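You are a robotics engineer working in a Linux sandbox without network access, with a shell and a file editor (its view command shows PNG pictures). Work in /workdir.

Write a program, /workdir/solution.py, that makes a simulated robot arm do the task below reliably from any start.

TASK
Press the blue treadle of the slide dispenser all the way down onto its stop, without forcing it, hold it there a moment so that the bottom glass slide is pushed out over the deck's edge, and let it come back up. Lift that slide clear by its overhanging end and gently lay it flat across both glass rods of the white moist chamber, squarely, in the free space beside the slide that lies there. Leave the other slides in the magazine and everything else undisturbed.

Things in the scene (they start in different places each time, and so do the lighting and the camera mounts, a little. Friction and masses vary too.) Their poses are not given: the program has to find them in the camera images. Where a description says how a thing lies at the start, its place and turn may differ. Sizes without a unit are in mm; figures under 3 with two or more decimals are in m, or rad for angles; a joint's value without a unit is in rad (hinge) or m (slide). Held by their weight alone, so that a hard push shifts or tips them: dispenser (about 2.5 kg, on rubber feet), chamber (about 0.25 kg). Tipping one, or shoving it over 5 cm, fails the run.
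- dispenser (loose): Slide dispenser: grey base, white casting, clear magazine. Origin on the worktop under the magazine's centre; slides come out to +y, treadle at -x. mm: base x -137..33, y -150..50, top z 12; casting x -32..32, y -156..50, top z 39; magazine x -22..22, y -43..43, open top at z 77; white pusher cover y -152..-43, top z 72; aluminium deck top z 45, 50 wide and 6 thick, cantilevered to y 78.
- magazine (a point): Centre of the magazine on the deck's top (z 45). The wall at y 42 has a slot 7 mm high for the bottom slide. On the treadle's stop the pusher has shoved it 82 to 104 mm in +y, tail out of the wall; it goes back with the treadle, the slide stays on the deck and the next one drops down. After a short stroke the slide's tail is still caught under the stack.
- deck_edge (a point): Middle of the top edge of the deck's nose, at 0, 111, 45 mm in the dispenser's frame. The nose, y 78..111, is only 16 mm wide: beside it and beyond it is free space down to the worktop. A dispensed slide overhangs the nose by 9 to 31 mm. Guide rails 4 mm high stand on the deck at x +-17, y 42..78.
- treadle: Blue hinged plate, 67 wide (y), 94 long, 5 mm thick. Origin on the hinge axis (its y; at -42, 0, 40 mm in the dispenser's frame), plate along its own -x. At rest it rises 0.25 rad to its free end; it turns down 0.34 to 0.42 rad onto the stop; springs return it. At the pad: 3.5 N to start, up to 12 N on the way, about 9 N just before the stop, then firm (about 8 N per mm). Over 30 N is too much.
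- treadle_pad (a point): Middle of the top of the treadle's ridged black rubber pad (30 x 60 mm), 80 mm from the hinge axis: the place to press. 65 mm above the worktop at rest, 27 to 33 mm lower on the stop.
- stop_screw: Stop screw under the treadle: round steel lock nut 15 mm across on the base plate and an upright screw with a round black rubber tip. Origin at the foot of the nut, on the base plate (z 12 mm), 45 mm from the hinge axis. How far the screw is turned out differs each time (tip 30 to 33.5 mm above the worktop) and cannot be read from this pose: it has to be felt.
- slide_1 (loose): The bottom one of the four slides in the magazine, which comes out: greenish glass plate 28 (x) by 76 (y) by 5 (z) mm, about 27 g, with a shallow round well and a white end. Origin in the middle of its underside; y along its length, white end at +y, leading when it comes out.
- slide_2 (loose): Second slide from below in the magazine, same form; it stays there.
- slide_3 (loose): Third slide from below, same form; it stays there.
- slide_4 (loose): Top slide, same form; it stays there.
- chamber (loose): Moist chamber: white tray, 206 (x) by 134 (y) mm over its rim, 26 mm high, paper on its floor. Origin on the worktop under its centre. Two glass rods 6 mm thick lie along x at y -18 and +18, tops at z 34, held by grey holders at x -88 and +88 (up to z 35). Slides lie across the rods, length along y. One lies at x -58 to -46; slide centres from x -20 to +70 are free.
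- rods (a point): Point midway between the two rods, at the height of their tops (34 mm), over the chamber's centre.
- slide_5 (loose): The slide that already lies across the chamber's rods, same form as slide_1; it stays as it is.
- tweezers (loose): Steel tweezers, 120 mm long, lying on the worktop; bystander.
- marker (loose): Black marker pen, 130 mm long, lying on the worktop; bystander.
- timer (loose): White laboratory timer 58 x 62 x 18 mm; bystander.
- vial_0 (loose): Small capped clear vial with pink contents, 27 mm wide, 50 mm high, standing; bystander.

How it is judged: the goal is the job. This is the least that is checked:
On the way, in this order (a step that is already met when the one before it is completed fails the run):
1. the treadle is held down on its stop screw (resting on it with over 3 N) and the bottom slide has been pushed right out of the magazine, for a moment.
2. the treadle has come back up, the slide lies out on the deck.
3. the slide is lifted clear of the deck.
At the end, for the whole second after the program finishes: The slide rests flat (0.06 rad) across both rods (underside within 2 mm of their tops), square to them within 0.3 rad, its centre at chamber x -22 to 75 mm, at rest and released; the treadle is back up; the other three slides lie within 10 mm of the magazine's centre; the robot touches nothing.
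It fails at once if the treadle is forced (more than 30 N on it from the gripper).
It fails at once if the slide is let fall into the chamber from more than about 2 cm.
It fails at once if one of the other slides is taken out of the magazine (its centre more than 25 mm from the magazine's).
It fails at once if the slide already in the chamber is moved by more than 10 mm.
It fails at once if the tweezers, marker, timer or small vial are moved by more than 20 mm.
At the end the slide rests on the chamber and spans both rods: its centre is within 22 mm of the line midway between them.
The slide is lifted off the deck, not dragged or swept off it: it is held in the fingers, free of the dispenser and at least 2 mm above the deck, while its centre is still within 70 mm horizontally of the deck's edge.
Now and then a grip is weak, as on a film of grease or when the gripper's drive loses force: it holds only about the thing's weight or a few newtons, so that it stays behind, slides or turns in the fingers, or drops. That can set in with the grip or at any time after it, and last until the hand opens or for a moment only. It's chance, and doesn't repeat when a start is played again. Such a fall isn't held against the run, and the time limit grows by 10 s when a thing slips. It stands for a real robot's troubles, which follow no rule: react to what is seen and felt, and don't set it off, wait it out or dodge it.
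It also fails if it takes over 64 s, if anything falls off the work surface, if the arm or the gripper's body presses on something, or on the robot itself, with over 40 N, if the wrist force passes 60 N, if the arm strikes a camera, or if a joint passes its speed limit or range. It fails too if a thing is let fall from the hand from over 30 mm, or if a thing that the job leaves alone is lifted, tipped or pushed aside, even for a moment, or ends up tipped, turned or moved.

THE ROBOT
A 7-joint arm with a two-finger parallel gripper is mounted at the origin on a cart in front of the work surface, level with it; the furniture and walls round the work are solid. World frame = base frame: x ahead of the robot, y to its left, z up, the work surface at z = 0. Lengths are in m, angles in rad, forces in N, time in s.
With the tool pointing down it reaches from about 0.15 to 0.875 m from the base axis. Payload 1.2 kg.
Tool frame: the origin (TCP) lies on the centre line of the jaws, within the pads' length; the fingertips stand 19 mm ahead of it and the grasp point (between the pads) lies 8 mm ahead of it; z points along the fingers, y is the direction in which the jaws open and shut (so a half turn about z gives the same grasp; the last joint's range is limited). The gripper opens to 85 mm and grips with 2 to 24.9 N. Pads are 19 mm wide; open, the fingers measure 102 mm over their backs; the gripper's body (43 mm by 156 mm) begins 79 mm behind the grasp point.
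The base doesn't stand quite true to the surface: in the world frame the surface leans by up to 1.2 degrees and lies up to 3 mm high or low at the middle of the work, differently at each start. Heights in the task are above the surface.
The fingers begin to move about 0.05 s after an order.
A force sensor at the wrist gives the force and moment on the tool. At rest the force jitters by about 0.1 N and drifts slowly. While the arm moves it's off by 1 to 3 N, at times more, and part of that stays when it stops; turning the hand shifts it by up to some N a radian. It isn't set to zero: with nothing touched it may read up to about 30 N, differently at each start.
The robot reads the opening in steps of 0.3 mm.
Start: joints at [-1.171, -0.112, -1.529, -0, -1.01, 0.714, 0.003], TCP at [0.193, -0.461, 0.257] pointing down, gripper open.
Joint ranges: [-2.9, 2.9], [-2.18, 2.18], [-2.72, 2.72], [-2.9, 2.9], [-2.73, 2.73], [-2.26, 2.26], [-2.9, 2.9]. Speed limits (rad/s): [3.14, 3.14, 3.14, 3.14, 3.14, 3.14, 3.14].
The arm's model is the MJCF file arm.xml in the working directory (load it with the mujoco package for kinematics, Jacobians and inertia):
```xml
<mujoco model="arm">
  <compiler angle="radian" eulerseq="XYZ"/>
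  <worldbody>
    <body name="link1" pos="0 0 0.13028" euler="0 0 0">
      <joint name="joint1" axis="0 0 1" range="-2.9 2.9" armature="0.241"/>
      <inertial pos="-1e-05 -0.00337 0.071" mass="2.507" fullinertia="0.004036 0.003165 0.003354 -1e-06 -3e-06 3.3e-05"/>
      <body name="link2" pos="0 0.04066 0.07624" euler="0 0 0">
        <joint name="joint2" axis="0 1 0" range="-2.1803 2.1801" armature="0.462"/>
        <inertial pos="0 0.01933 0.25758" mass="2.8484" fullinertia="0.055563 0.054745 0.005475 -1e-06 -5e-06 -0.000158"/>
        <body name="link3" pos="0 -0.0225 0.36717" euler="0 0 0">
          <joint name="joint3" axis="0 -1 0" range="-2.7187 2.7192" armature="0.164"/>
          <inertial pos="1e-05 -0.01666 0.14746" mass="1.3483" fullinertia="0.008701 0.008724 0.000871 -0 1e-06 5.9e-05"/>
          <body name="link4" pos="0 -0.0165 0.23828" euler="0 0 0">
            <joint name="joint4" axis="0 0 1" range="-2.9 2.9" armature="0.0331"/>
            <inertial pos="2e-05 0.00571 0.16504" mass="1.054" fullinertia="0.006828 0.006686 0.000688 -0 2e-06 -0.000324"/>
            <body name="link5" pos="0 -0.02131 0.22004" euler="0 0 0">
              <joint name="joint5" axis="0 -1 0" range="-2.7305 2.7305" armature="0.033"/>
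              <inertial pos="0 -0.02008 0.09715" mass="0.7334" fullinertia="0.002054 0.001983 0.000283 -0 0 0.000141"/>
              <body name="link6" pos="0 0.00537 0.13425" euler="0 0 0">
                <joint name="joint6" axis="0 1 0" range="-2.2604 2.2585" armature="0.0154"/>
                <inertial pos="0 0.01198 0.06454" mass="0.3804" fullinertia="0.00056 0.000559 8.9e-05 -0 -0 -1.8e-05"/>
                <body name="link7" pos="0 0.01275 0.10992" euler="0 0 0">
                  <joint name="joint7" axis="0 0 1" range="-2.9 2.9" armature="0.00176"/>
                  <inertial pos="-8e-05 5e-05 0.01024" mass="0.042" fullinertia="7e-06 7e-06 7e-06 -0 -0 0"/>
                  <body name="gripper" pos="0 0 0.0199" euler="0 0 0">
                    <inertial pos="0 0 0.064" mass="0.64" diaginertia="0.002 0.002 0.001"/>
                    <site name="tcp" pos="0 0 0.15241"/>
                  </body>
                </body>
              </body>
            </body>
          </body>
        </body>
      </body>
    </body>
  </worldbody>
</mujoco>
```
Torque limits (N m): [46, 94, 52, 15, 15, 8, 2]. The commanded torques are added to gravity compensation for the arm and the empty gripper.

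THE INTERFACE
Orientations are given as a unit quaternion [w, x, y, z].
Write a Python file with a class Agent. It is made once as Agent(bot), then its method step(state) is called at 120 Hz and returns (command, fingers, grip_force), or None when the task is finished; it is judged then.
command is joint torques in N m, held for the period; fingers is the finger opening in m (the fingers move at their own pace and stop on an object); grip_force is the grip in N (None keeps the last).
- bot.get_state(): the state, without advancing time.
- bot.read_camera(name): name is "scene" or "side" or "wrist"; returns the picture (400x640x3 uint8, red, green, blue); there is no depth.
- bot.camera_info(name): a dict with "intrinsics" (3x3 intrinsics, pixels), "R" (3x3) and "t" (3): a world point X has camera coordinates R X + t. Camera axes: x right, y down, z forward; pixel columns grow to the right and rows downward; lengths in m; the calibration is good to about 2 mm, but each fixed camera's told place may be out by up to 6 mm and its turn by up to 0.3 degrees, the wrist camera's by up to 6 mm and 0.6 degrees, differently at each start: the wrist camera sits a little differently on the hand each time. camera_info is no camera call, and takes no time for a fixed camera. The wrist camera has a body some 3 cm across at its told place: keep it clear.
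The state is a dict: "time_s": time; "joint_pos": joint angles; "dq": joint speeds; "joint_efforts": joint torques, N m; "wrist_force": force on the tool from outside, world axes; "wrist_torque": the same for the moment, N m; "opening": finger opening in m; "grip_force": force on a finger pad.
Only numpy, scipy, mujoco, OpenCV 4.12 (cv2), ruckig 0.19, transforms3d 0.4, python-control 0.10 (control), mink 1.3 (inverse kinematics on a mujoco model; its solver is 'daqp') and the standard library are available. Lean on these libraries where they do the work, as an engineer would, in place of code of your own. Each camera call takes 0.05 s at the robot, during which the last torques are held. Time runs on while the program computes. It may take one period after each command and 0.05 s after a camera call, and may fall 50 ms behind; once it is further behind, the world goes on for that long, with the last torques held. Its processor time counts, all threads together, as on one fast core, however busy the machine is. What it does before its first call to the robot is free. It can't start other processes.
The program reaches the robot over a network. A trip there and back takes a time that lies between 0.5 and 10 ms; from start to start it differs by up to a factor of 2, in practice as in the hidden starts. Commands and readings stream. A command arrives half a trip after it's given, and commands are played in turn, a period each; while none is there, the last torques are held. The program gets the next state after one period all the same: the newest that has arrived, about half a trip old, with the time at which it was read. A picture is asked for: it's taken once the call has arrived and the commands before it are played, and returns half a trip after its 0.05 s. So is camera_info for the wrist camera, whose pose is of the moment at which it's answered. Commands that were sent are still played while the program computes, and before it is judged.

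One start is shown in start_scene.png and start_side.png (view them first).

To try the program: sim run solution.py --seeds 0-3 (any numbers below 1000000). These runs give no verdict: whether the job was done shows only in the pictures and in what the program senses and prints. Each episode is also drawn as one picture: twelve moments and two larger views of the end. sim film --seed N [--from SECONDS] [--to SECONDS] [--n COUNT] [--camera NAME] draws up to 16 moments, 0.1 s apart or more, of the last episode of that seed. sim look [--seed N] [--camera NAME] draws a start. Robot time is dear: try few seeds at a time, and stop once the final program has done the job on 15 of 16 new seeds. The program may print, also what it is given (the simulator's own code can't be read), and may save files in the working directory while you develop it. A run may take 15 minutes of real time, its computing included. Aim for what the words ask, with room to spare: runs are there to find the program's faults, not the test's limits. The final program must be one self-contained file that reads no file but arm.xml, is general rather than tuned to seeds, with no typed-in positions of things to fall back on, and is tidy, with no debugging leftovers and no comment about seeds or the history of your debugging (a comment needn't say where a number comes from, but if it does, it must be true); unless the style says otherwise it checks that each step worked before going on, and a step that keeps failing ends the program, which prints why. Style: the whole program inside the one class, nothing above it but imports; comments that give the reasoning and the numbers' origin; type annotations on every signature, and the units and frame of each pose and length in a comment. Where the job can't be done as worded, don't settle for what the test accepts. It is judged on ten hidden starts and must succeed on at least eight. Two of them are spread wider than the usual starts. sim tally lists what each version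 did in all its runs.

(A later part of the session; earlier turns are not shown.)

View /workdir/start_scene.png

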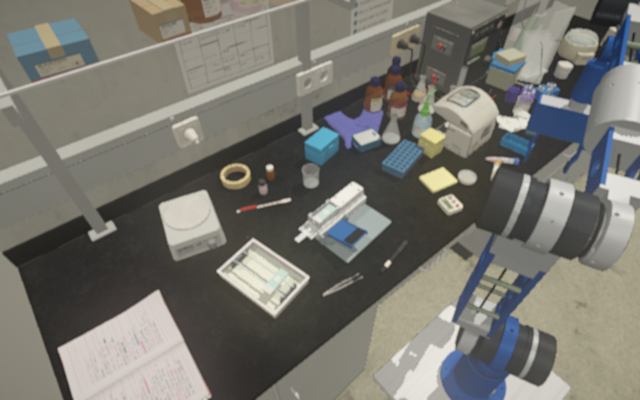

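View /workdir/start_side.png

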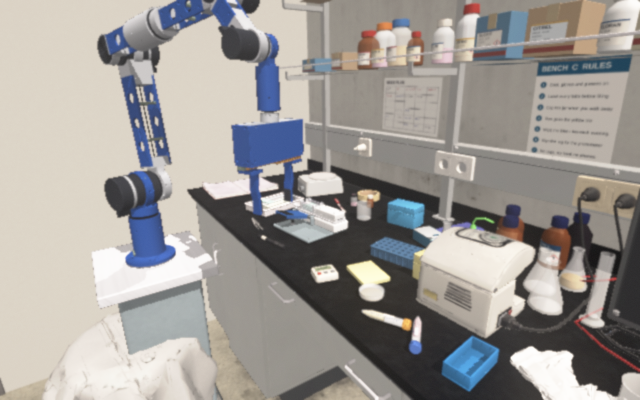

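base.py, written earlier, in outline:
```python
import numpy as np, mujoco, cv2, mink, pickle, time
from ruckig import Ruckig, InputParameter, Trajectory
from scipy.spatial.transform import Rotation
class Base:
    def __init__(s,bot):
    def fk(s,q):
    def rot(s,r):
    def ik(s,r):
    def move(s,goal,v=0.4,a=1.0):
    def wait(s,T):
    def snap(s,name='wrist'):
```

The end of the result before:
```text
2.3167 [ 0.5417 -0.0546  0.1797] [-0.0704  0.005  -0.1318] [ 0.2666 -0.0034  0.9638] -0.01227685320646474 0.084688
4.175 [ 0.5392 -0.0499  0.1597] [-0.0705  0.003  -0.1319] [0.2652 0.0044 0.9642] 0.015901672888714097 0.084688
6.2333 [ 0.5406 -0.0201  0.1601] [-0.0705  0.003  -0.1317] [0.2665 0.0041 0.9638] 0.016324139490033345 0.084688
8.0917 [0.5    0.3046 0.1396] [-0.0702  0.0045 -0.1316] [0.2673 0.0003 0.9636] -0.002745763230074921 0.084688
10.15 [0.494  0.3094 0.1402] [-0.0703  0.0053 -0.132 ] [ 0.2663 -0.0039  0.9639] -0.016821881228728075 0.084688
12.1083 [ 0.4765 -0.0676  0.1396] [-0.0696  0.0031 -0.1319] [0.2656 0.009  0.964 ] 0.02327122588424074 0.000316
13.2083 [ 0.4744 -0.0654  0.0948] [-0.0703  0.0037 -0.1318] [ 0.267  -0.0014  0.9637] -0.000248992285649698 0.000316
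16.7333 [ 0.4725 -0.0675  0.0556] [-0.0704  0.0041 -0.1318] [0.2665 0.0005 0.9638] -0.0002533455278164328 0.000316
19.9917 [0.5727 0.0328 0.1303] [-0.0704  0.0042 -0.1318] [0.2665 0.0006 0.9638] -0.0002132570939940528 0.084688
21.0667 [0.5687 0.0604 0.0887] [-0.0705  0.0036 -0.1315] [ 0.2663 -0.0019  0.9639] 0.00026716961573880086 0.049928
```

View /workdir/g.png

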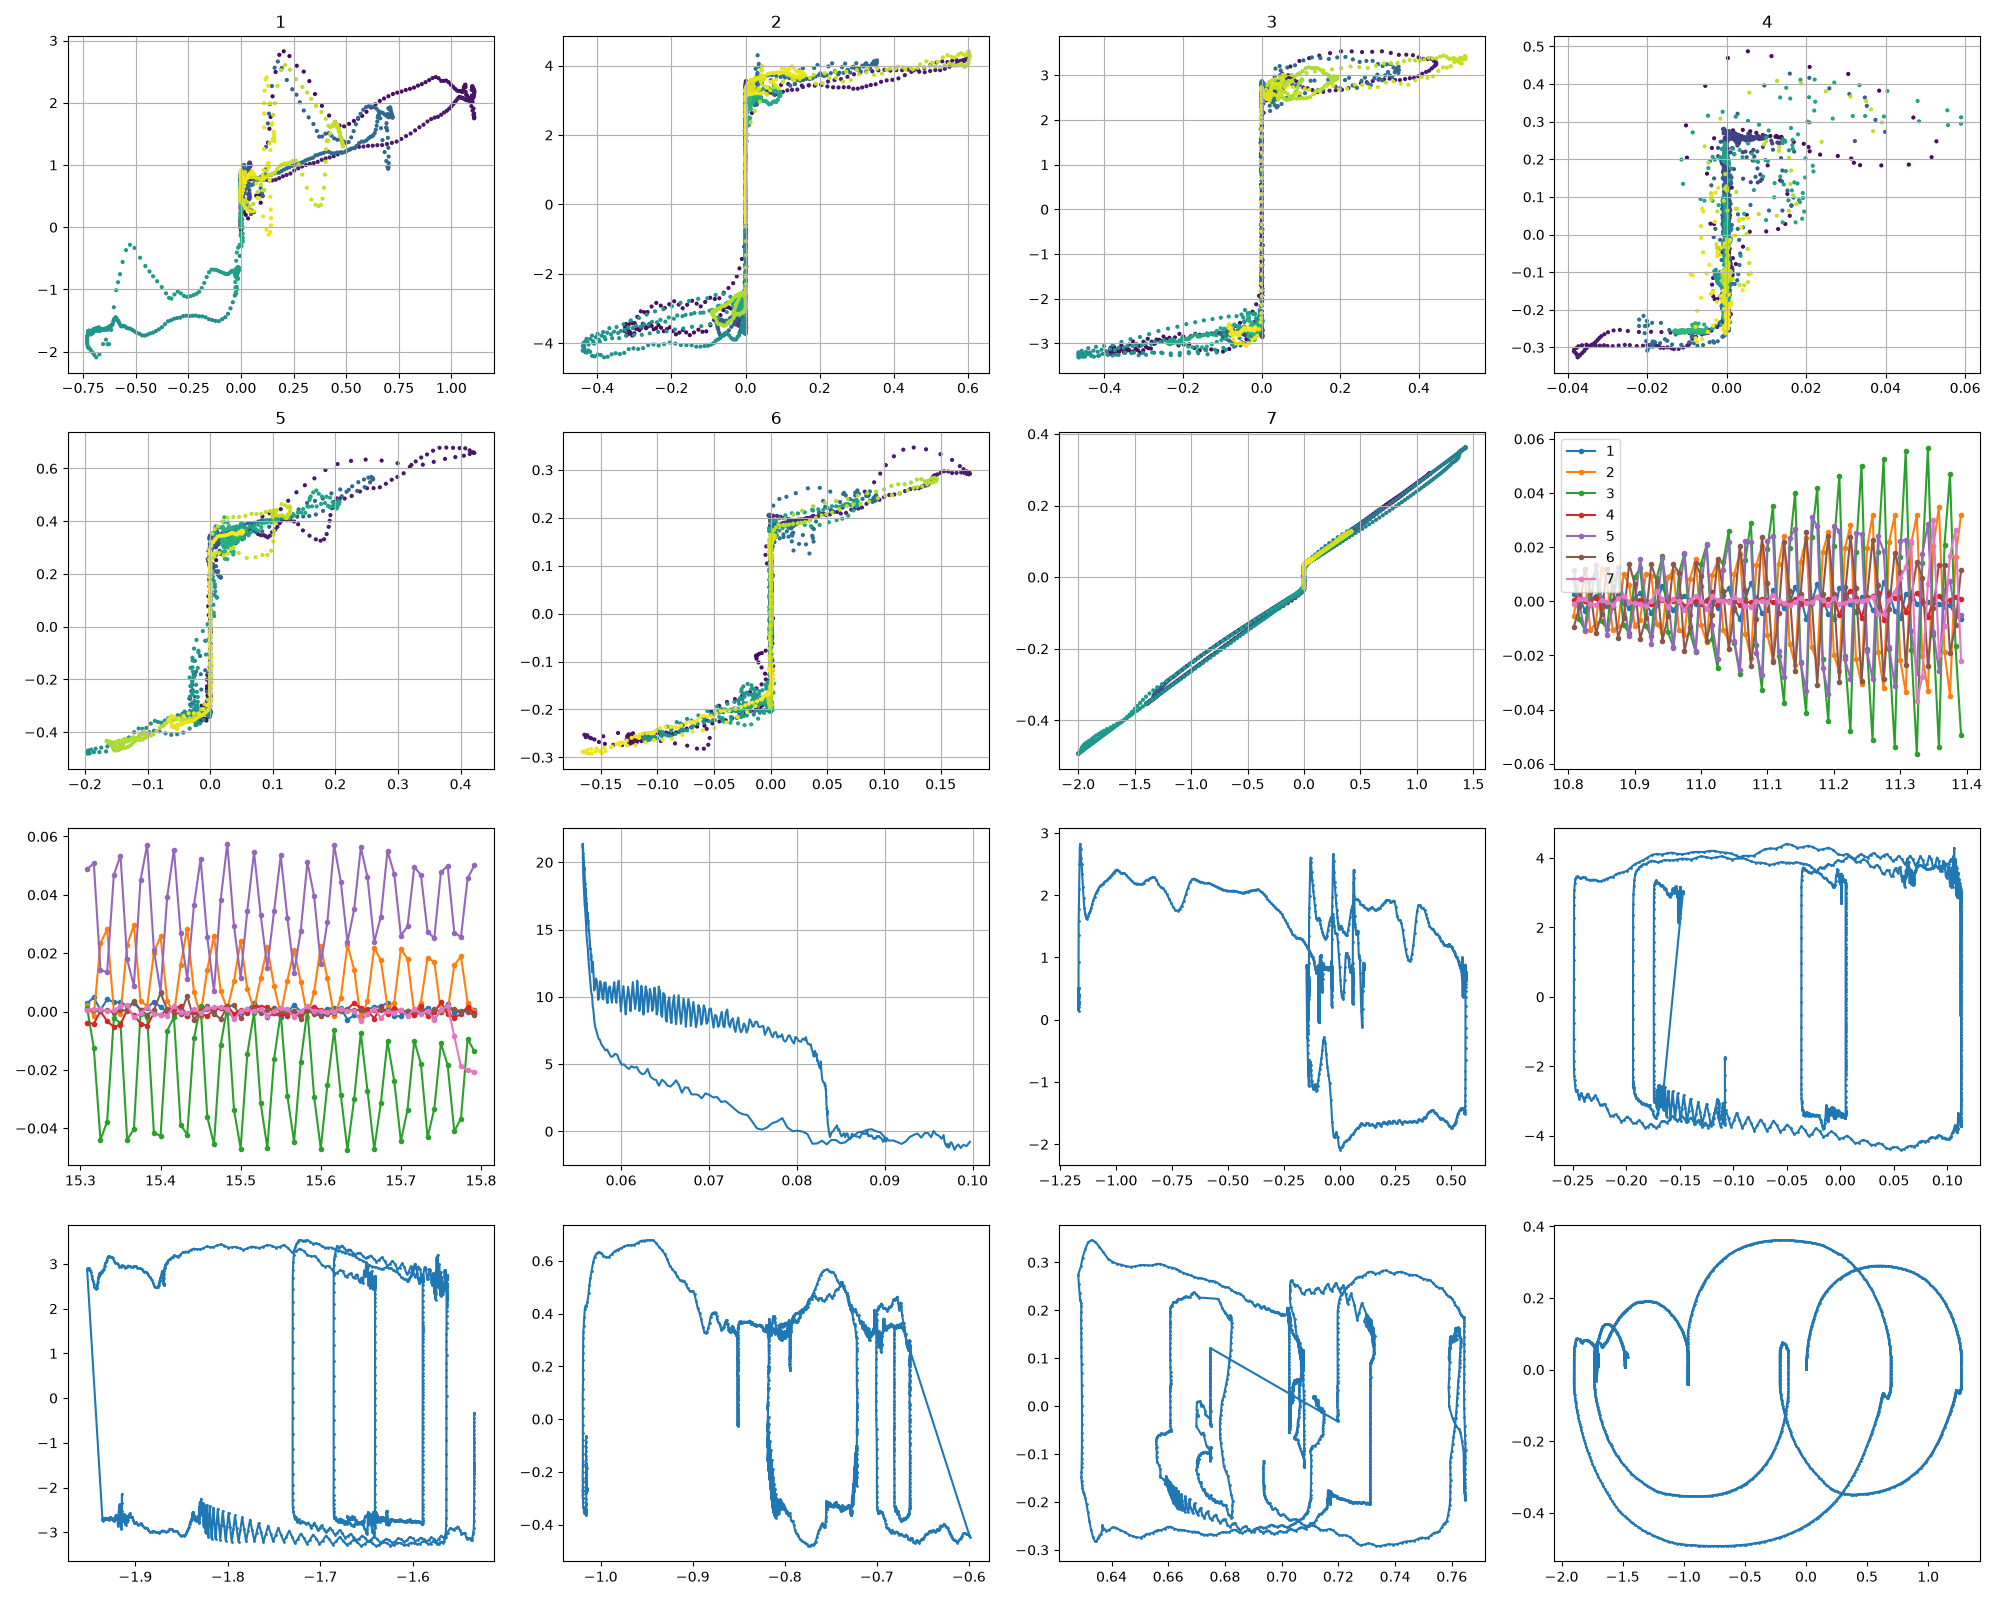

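```bash
cd /workdir; python - <<'E'
import pickle,numpy as np,matplotlib.pyplot as P,mujoco
S,L=pickle.load(open('d/p1.pkl','rb'));L=np.array(L);t=L[:,0]
q=L[:,8:15];v=L[:,15:22];eff=L[:,54:61];tau=L[:,22:29]
f,A=P.subplots(7,3,figsize=(21,18))
for j in range(7):
    dd=np.diff(q[:,j])-(v[1:,j]+v[:-1,j])/2*np.diff(t); dd[np.diff(t)>.01]=0
    A[j,0].plot(t[1:],np.cumsum(dd)*1e3);A[j,0].grid()
    k=np.where((t>11.1)&(t<11.5))[0];A[j,1].plot(t[k],v[k,j],'.-');A[j,1].plot(t[k]-1/240,(q[k,j]-q[k-1,j])*120,'.-')
    A[j,2].plot(t[k],tau[k,j]-tau[k,j].mean(),'.-');A[j,2].plot(t[k],eff[k,j]-eff[k,j].mean(),'.-')
P.tight_layout();P.savefig('g.png')
E
```

View /workdir/g.png

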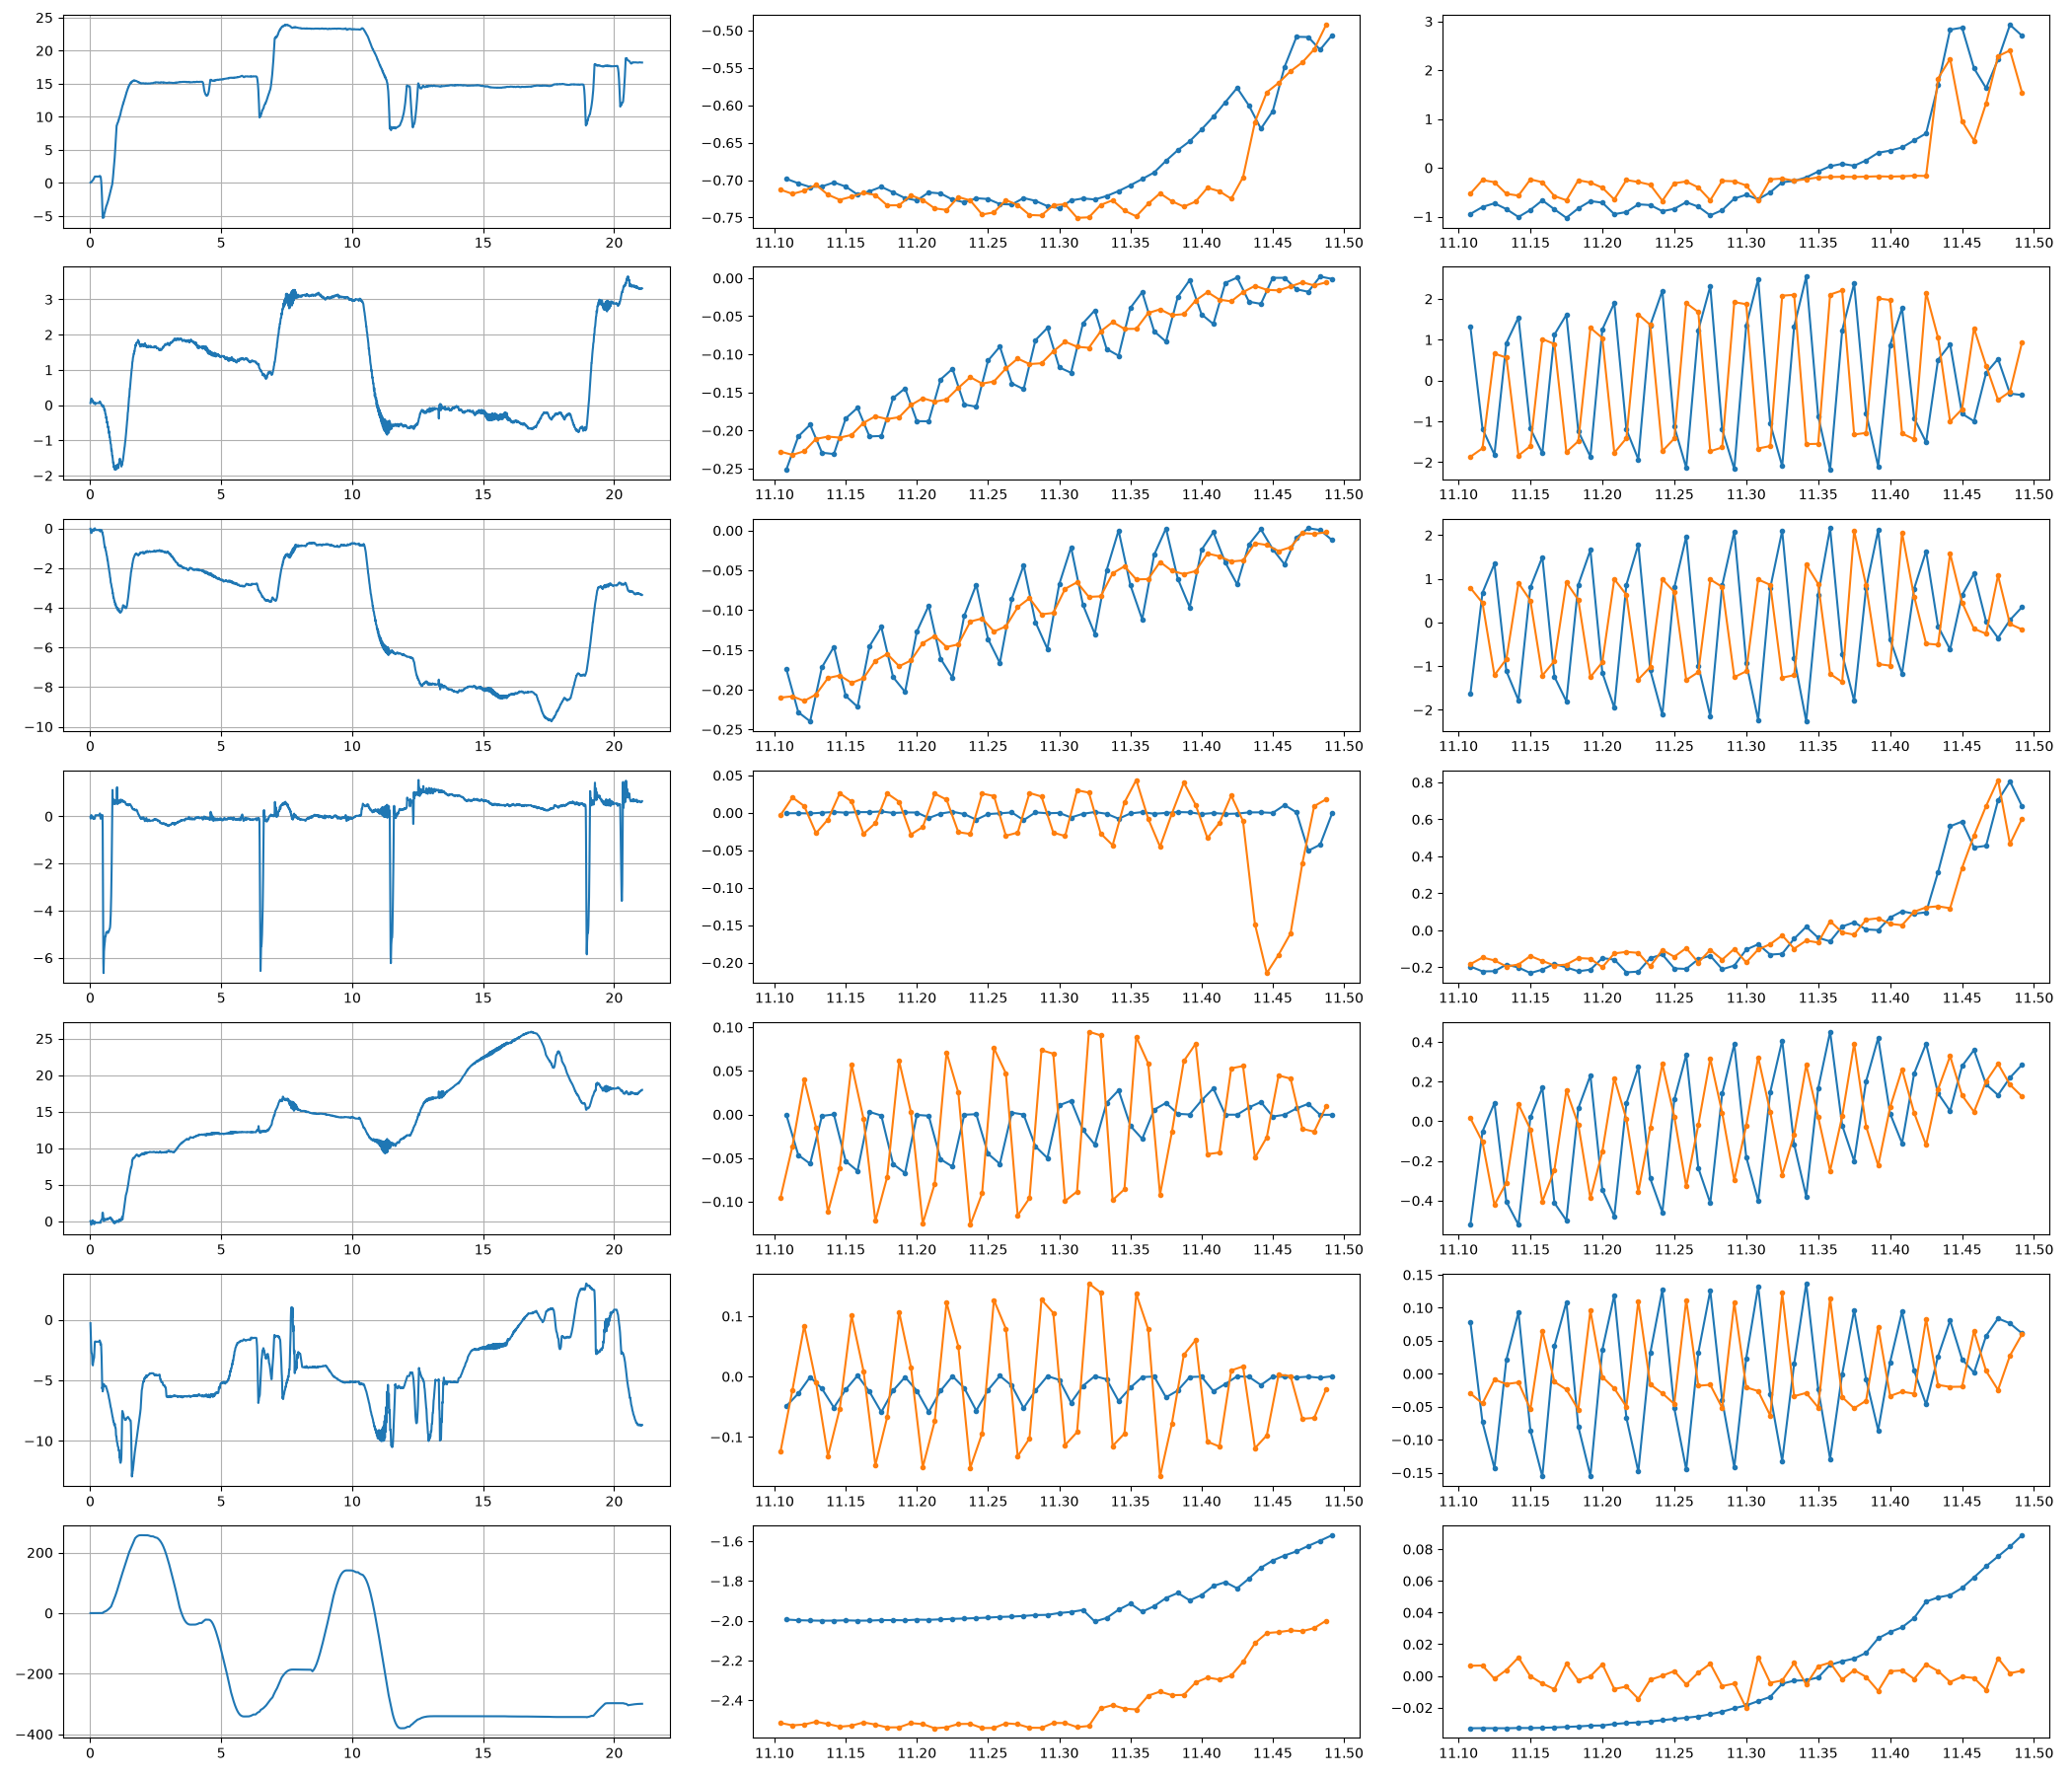

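```bash
cd /workdir; cat > loc.py <<'E'
import numpy as np, mujoco, sys
from base import *
class Plant:
    def __init__(s,delay,fs,seed=0):
        x=open('arm.xml').read()
        s.m=m=mujoco.MjModel.from_xml_string(x); s.J=m.dof_armature.copy(); m.dof_armature[:]=[.01,.01,.01,.002,.002,.001,.0005]; m.opt.timestep=1/3600
        m.dof_frictionloss[:]=[.15,.15,.1,.02,.02,.01,.003]
        s.d=mujoco.MjData(m); s.d.qpos[:]=[-1.171,-0.112,-1.529,0,-1.01,0.714,0.003]; s.th=s.d.qpos.copy(); s.w=np.zeros(7)
        s.k=np.array([7000,8000,7000,500,430,250,60.]); s.c=s.k*6e-4; s.b=.0024
        s.Fc=np.array([.65,3.15,2.6,.24,.31,.17,.032])*fs; s.Fv=np.array([1.2,1.4,1.2,1,.8,.7,.18]); s.delay=delay; s.Q=[]; s.t=0; s.u=np.zeros(7); s.g=mujoco.MjData(m); s.r=np.random.default_rng(seed)
        for _ in range(30): s.tick(np.zeros(7))
    def get_state(s): return dict(time_s=s.t,joint_pos=s.d.qpos+s.r.normal(0,3e-5,7),dq=s.w+s.r.normal(0,1e-3,7),wrist_force=np.zeros(3),wrist_torque=np.zeros(3),opening=.08,grip_force=0,joint_efforts=np.zeros(7))
    def tick(s,u):
        h=s.m.opt.timestep; s.Q.append((s.t+s.delay,u.copy()))
        s.g.qpos[:]=s.d.qpos; mujoco.mj_forward(s.m,s.g); G=s.g.qfrc_bias.copy()
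        for _ in range(30):
            while s.Q and s.Q[0][0]<=s.t+1e-9: s.u=s.Q.pop(0)[1]
            x=s.th-s.d.qpos; z=x-np.clip(x,-s.b,s.b); T=s.k*z+s.c*(s.w-s.d.qvel)*(z!=0)
            w=s.w+h*(s.u+G-T-s.Fv*s.w)/s.J; s.w=np.sign(w)*np.maximum(abs(w)-h*s.Fc/s.J,0); s.th+=h*s.w
            s.d.qfrc_applied[:]=T; mujoco.mj_step(s.m,s.d); s.t+=h
class A(Base):
    def main(s):
        P=np.pi; s.marks=[]
        for g,v,a in [([.54,-.05,.16,P,0,0],.4,1),([.57,.06,.1,1.5*P,0,0],.4,1),([.57,.06,.065,1.5*P,0,0],.05,.3),([.57,.06,.1,1.5*P,0,0],.05,.3),([.5,.3,.08,1.6*P,0,0],.25,.6),([.503,.298,.06,1.6*P,0,0],.03,.3)]:
            yield from s.move(g,v,a); yield from s.wait(.35); s.marks.append(len(s.log)-1); yield from s.wait(.4)
    def step(s,st):
        p=s.P; s.st=st
        try: next(s.g)
        except StopIteration: return None
        q=s.ik(s.ref)
        if not s.log: s.qr=q; s.H=[np.zeros(7)]*3; s.E=[np.zeros(7)]*3
        v=(q-s.qr)/s.DT; a=(v-s.vr)/s.DT; s.qr=q; s.vr=v
        d=s.d; d.qpos[:]=st['joint_pos']; d.qvel[:]=v; mujoco.mj_forward(s.m,d)
        M=np.zeros((7,7)); mujoco.mj_fullM(s.m,d,M)
        e=q-v*2*s.DT-st['joint_pos']; ed=v-a*1.5*s.DT-st['dq']
        s.H=[ed]+s.H[:2]; ed=p['n']*s.H[0]+(1-p['n'])*s.H[2]
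        Kp=M*p['kp']+np.diag(p['kx']*np.array([0,0,0,10,10,8,3.])); Kd=M*p['kd']
        Fc=np.array([.8,3.3,2.7,.26,.33,.18,.035]); Fv=np.array([1.2,1.4,1.2,1,.8,.7,.18])
        s.I=np.clip(s.I+Kp@e*p['ki']*s.DT,-p['il']*Fc,p['il']*Fc)
        tau=M@a+d.qfrc_bias+Kp@e+Kd@ed+s.I+Fv*v+p['ff']*Fc*np.tanh(v/p['v0']+e/(p['e0']*np.array([1,1,1,2,2,2,2])))
        s.log.append(np.r_[st['time_s'],s.fk(st['joint_pos'])[0]-s.fk(q-v*2*s.DT)[0],e,st['dq']-v])
        return tau,0,0
def run(P,delay,fs):
    pl=Plant(delay,fs); a=A(pl); a.P=P
    while (c:=a.step(pl.get_state())) is not None:
        pl.tick(c[0])
        if abs(pl.w).max()>5: return None
    return np.array(a.log),a.marks
def job(P):
    o=str(P)
    for dl,fs in [(.004,1),(.016,.8),(.016,1.25)]:
        r=run(P,dl,fs)
        if r is None: o+='\n  unstable'; continue
        L,k=r; n=np.linalg.norm(L[:,1:4],axis=1)*1e3
        o+=f'\n  max {n[30:].max():.1f} rms {np.sqrt((n**2).mean()):.2f} slow {n[k[1]:k[3]].max():.2f} rest {np.mean([n[i:i+45].max() for i in k]):.2f} yaw {abs(L[k,10]).max()*1e3:.1f} hf {np.diff(L[:,11:],axis=0).std()*1e3:.1f}'
    return o
if __name__=='__main__':
    from multiprocessing import Pool
    B=dict(n=.5,kp=300,kd=24,kx=1,ki=3,il=.5,ff=.85,v0=.01,e0=.002)
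    V=[{},dict(n=1),dict(n=.65),dict(kp=450,kd=30),dict(e0=.001),dict(e0=.004),dict(ki=0),dict(ki=6),dict(ff=.7),dict(ff=1),dict(kx=2),dict(v0=.003)]
    for o in Pool(4).map(job,[{**B,**v} for v in V]): print(o)
E
OMP_NUM_THREADS=1 python loc.py
```

```text
{'n': 0.5, 'kp': 300, 'kd': 24, 'kx': 1, 'ki': 3, 'il': 0.5, 'ff': 0.85, 'v0': 0.01, 'e0': 0.002}
  max 2.3 rms 0.83 slow 1.81 rest 0.80 yaw 2.1 hf 5.3
  max 7.8 rms 4.05 slow 6.55 rest 6.06 yaw 2.7 hf 1108.9
  max 7.4 rms 3.77 slow 6.09 rest 5.63 yaw 3.3 hf 1032.6
{'n': 1, 'kp': 300, 'kd': 24, 'kx': 1, 'ki': 3, 'il': 0.5, 'ff': 0.85, 'v0': 0.01, 'e0': 0.002}
  max 2.6 rms 0.84 slow 1.85 rest 0.75 yaw 1.9 hf 6.1
  unstable
  unstable
{'n': 0.65, 'kp': 300, 'kd': 24, 'kx': 1, 'ki': 3, 'il': 0.5, 'ff': 0.85, 'v0': 0.01, 'e0': 0.002}
  max 2.4 rms 0.82 slow 1.81 rest 0.77 yaw 2.3 hf 5.0
  unstable
  unstable
{'n': 0.5, 'kp': 450, 'kd': 30, 'kx': 1, 'ki': 3, 'il': 0.5, 'ff': 0.85, 'v0': 0.01, 'e0': 0.002}
  max 3.2 rms 0.89 slow 1.63 rest 0.49 yaw 2.1 hf 6.9
  unstable
  unstable
{'n': 0.5, 'kp': 300, 'kd': 24, 'kx': 1, 'ki': 3, 'il': 0.5, 'ff': 0.85, 'v0': 0.01, 'e0': 0.001}
  max 4.6 rms 0.86 slow 1.72 rest 0.75 yaw 1.5 hf 5.7
  max 7.9 rms 4.05 slow 6.44 rest 6.15 yaw 2.3 hf 1094.0
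  max 7.4 rms 3.74 slow 6.16 rest 5.57 yaw 3.1 hf 1022.1
{'n': 0.5, 'kp': 300, 'kd': 24, 'kx': 1, 'ki': 3, 'il': 0.5, 'ff': 0.85, 'v0': 0.01, 'e0': 0.004}
  max 2.4 rms 0.94 slow 1.89 rest 0.76 yaw 2.4 hf 5.5
  max 7.9 rms 4.04 slow 6.53 rest 6.00 yaw 4.3 hf 1104.3
  max 7.1 rms 3.84 slow 6.09 rest 5.74 yaw 3.0 hf 1049.8
{'n': 0.5, 'kp': 300, 'kd': 24, 'kx': 1, 'ki': 0, 'il': 0.5, 'ff': 0.85, 'v0': 0.01, 'e0': 0.002}
  max 3.7 rms 1.12 slow 1.63 rest 0.90 yaw 2.6 hf 5.7
  max 7.7 rms 4.12 slow 6.33 rest 5.88 yaw 3.1 hf 1104.7
  max 7.3 rms 3.82 slow 6.21 rest 5.69 yaw 3.3 hf 1034.8
{'n': 0.5, 'kp': 300, 'kd': 24, 'kx': 1, 'ki': 6, 'il': 0.5, 'ff': 0.85, 'v0': 0.01, 'e0': 0.002}
  max 3.4 rms 1.04 slow 2.26 rest 0.57 yaw 2.1 hf 6.8
  max 8.1 rms 4.03 slow 6.81 rest 6.06 yaw 3.1 hf 1109.2
  max 7.6 rms 3.76 slow 6.01 rest 5.64 yaw 2.8 hf 1038.2
{'n': 0.5, 'kp': 300, 'kd': 24, 'kx': 1, 'ki': 3, 'il': 0.5, 'ff': 0.7, 'v0': 0.01, 'e0': 0.002}
  max 2.8 rms 1.10 slow 2.46 rest 1.01 yaw 1.9 hf 5.5
  max 7.1 rms 3.52 slow 6.48 rest 4.96 yaw 2.5 hf 960.2
  max 6.5 rms 3.50 slow 6.16 rest 4.75 yaw 4.1 hf 911.0
{'n': 0.5, 'kp': 300, 'kd': 24, 'kx': 1, 'ki': 3, 'il': 0.5, 'ff': 1, 'v0': 0.01, 'e0': 0.002}
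  max 2.3 rms 0.71 slow 1.14 rest 0.55 yaw 1.7 hf 5.6
  max 8.1 rms 4.09 slow 6.35 rest 5.96 yaw 4.0 hf 1097.4
  max 7.1 rms 3.68 slow 6.10 rest 5.58 yaw 3.1 hf 1017.6
{'n': 0.5, 'kp': 300, 'kd': 24, 'kx': 2, 'ki': 3, 'il': 0.5, 'ff': 0.85, 'v0': 0.01, 'e0': 0.002}
  max 2.3 rms 0.80 slow 1.55 rest 0.72 yaw 1.3 hf 6.0
  max 7.6 rms 3.99 slow 6.41 rest 5.88 yaw 3.2 hf 1085.5
  max 7.0 rms 3.65 slow 6.07 rest 5.54 yaw 3.2 hf 1011.0
{'n': 0.5, 'kp': 300, 'kd': 24, 'kx': 1, 'ki': 3, 'il': 0.5, 'ff': 0.85, 'v0': 0.003, 'e0': 0.002}
  max 2.3 rms 0.82 slow 1.71 rest 0.69 yaw 2.1 hf 5.3
  max 7.9 rms 4.07 slow 6.62 rest 5.97 yaw 3.6 hf 1095.7
  max 7.2 rms 3.76 slow 5.92 rest 5.60 yaw 4.9 hf 1025.8
```

```bash
cd /workdir; python - <<'E'
s=open('loc.py').read()
s=s.replace("s.H=[ed]+s.H[:2]; ed=p['n']*s.H[0]+(1-p['n'])*s.H[2]","s.E=[e]+s.E[:2]; el=(s.E[0]-s.E[1])/s.DT; Jm=np.diag(s.m.dof_armature)")
s=s.replace("Kd@ed+s.I","p['km']*Jm@ed+p['kd']*(M-Jm)@el+s.I")
s=s.replace("[(.004,1),(.016,.8),(.016,1.25)]","[(.002,1),(.009,.85),(.016,1.2)]")
s=s.replace("B=dict(n=.5,kp=300,kd=24,kx=1,ki=3,il=.5,ff=.85,v0=.01,e0=.002)","B=dict(km=30,kp=300,kd=24,kx=1,ki=4,il=.5,ff=.95,v0=.005,e0=.002)")
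s=s.replace("dict(n=1),dict(n=.65),dict(kp=450,kd=30)","dict(km=45),dict(km=45,kd=16),dict(kp=450,kd=30,km=40)").replace("dict(ki=0),dict(ki=6),dict(ff=.7),dict(ff=1)","dict(kp=200,kd=18),dict(ki=8),dict(ff=.8),dict(km=60,kd=24)")
open('loc.py','w').write(s)
E
OMP_NUM_THREADS=1 python loc.py
```

```text
{'km': 30, 'kp': 300, 'kd': 24, 'kx': 1, 'ki': 4, 'il': 0.5, 'ff': 0.95, 'v0': 0.005, 'e0': 0.002}
  max 1.8 rms 0.49 slow 0.77 rest 0.36 yaw 1.8 hf 8.7
  max 2.1 rms 0.62 slow 0.77 rest 0.46 yaw 2.3 hf 11.0
  max 2.2 rms 0.89 slow 1.94 rest 0.73 yaw 2.4 hf 11.4
{'km': 45, 'kp': 300, 'kd': 24, 'kx': 1, 'ki': 4, 'il': 0.5, 'ff': 0.95, 'v0': 0.005, 'e0': 0.002}
  max 1.8 rms 0.52 slow 0.81 rest 0.38 yaw 2.0 hf 8.5
  max 2.2 rms 0.64 slow 0.75 rest 0.52 yaw 2.2 hf 11.7
  max 3.6 rms 0.88 slow 1.87 rest 0.76 yaw 2.1 hf 12.8
{'km': 45, 'kp': 300, 'kd': 16, 'kx': 1, 'ki': 4, 'il': 0.5, 'ff': 0.95, 'v0': 0.005, 'e0': 0.002}
  max 2.2 rms 0.57 slow 1.00 rest 0.36 yaw 1.8 hf 7.2
  max 2.9 rms 0.72 slow 0.82 rest 0.55 yaw 2.0 hf 10.8
  max 4.1 rms 0.96 slow 2.32 rest 0.76 yaw 2.3 hf 15.0
{'km': 40, 'kp': 450, 'kd': 30, 'kx': 1, 'ki': 4, 'il': 0.5, 'ff': 0.95, 'v0': 0.005, 'e0': 0.002}
  max 1.4 rms 0.43 slow 0.64 rest 0.35 yaw 1.9 hf 10.2
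  max 2.1 rms 0.55 slow 0.62 rest 0.43 yaw 2.0 hf 13.3
  max 2.3 rms 0.73 slow 1.63 rest 0.50 yaw 2.3 hf 14.7
{'km': 30, 'kp': 300, 'kd': 24, 'kx': 1, 'ki': 4, 'il': 0.5, 'ff': 0.95, 'v0': 0.005, 'e0': 0.001}
  max 1.7 rms 0.41 slow 0.72 rest 0.31 yaw 1.4 hf 8.7
  max 2.3 rms 0.56 slow 0.74 rest 0.42 yaw 1.4 hf 10.9
  max 3.3 rms 0.82 slow 1.86 rest 0.79 yaw 1.8 hf 11.1
{'km': 30, 'kp': 300, 'kd': 24, 'kx': 1, 'ki': 4, 'il': 0.5, 'ff': 0.95, 'v0': 0.005, 'e0': 0.004}
  max 2.0 rms 0.51 slow 0.92 rest 0.32 yaw 2.0 hf 8.7
  max 2.3 rms 0.65 slow 0.81 rest 0.50 yaw 2.2 hf 10.7
  max 2.9 rms 0.92 slow 1.94 rest 0.77 yaw 3.2 hf 11.1
{'km': 30, 'kp': 200, 'kd': 18, 'kx': 1, 'ki': 4, 'il': 0.5, 'ff': 0.95, 'v0': 0.005, 'e0': 0.002}
  max 2.7 rms 0.58 slow 0.90 rest 0.40 yaw 1.9 hf 7.4
  max 2.8 rms 0.72 slow 1.16 rest 0.53 yaw 2.0 hf 9.0
  max 4.0 rms 1.18 slow 2.41 rest 0.96 yaw 2.4 hf 9.1
{'km': 30, 'kp': 300, 'kd': 24, 'kx': 1, 'ki': 8, 'il': 0.5, 'ff': 0.95, 'v0': 0.005, 'e0': 0.002}
  max 1.7 rms 0.49 slow 1.07 rest 0.32 yaw 1.3 hf 8.8
  max 2.6 rms 0.63 slow 0.70 rest 0.37 yaw 1.1 hf 11.0
  max 3.3 rms 0.87 slow 2.10 rest 0.64 yaw 1.9 hf 12.1
{'km': 30, 'kp': 300, 'kd': 24, 'kx': 1, 'ki': 4, 'il': 0.5, 'ff': 0.8, 'v0': 0.005, 'e0': 0.002}
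  max 2.0 rms 0.72 slow 1.58 rest 0.55 yaw 1.9 hf 8.6
  max 1.7 rms 0.54 slow 0.81 rest 0.41 yaw 1.1 hf 10.7
  max 3.1 rms 1.14 slow 2.46 rest 0.96 yaw 1.8 hf 11.2
{'km': 60, 'kp': 300, 'kd': 24, 'kx': 1, 'ki': 4, 'il': 0.5, 'ff': 0.95, 'v0': 0.005, 'e0': 0.002}
  max 2.0 rms 0.56 slow 0.84 rest 0.40 yaw 2.1 hf 8.3
  max 2.2 rms 0.63 slow 0.73 rest 0.52 yaw 2.0 hf 14.3
  max 3.0 rms 0.93 slow 1.81 rest 0.65 yaw 2.4 hf 32.7
{'km': 30, 'kp': 300, 'kd': 24, 'kx': 2, 'ki': 4, 'il': 0.5, 'ff': 0.95, 'v0': 0.005, 'e0': 0.002}
  max 1.7 rms 0.47 slow 0.77 rest 0.35 yaw 1.4 hf 8.9
  max 2.1 rms 0.59 slow 0.77 rest 0.44 yaw 1.2 hf 11.5
  max 2.6 rms 0.85 slow 1.86 rest 0.69 yaw 1.3 hf 13.4
{'km': 30, 'kp': 300, 'kd': 24, 'kx': 1, 'ki': 4, 'il': 0.5, 'ff': 0.95, 'v0': 0.003, 'e0': 0.002}
  max 1.7 rms 0.48 slow 0.67 rest 0.35 yaw 1.9 hf 8.7
  max 2.3 rms 0.64 slow 0.76 rest 0.50 yaw 2.2 hf 11.0
  max 2.6 rms 0.89 slow 1.86 rest 0.71 yaw 2.4 hf 11.5
```

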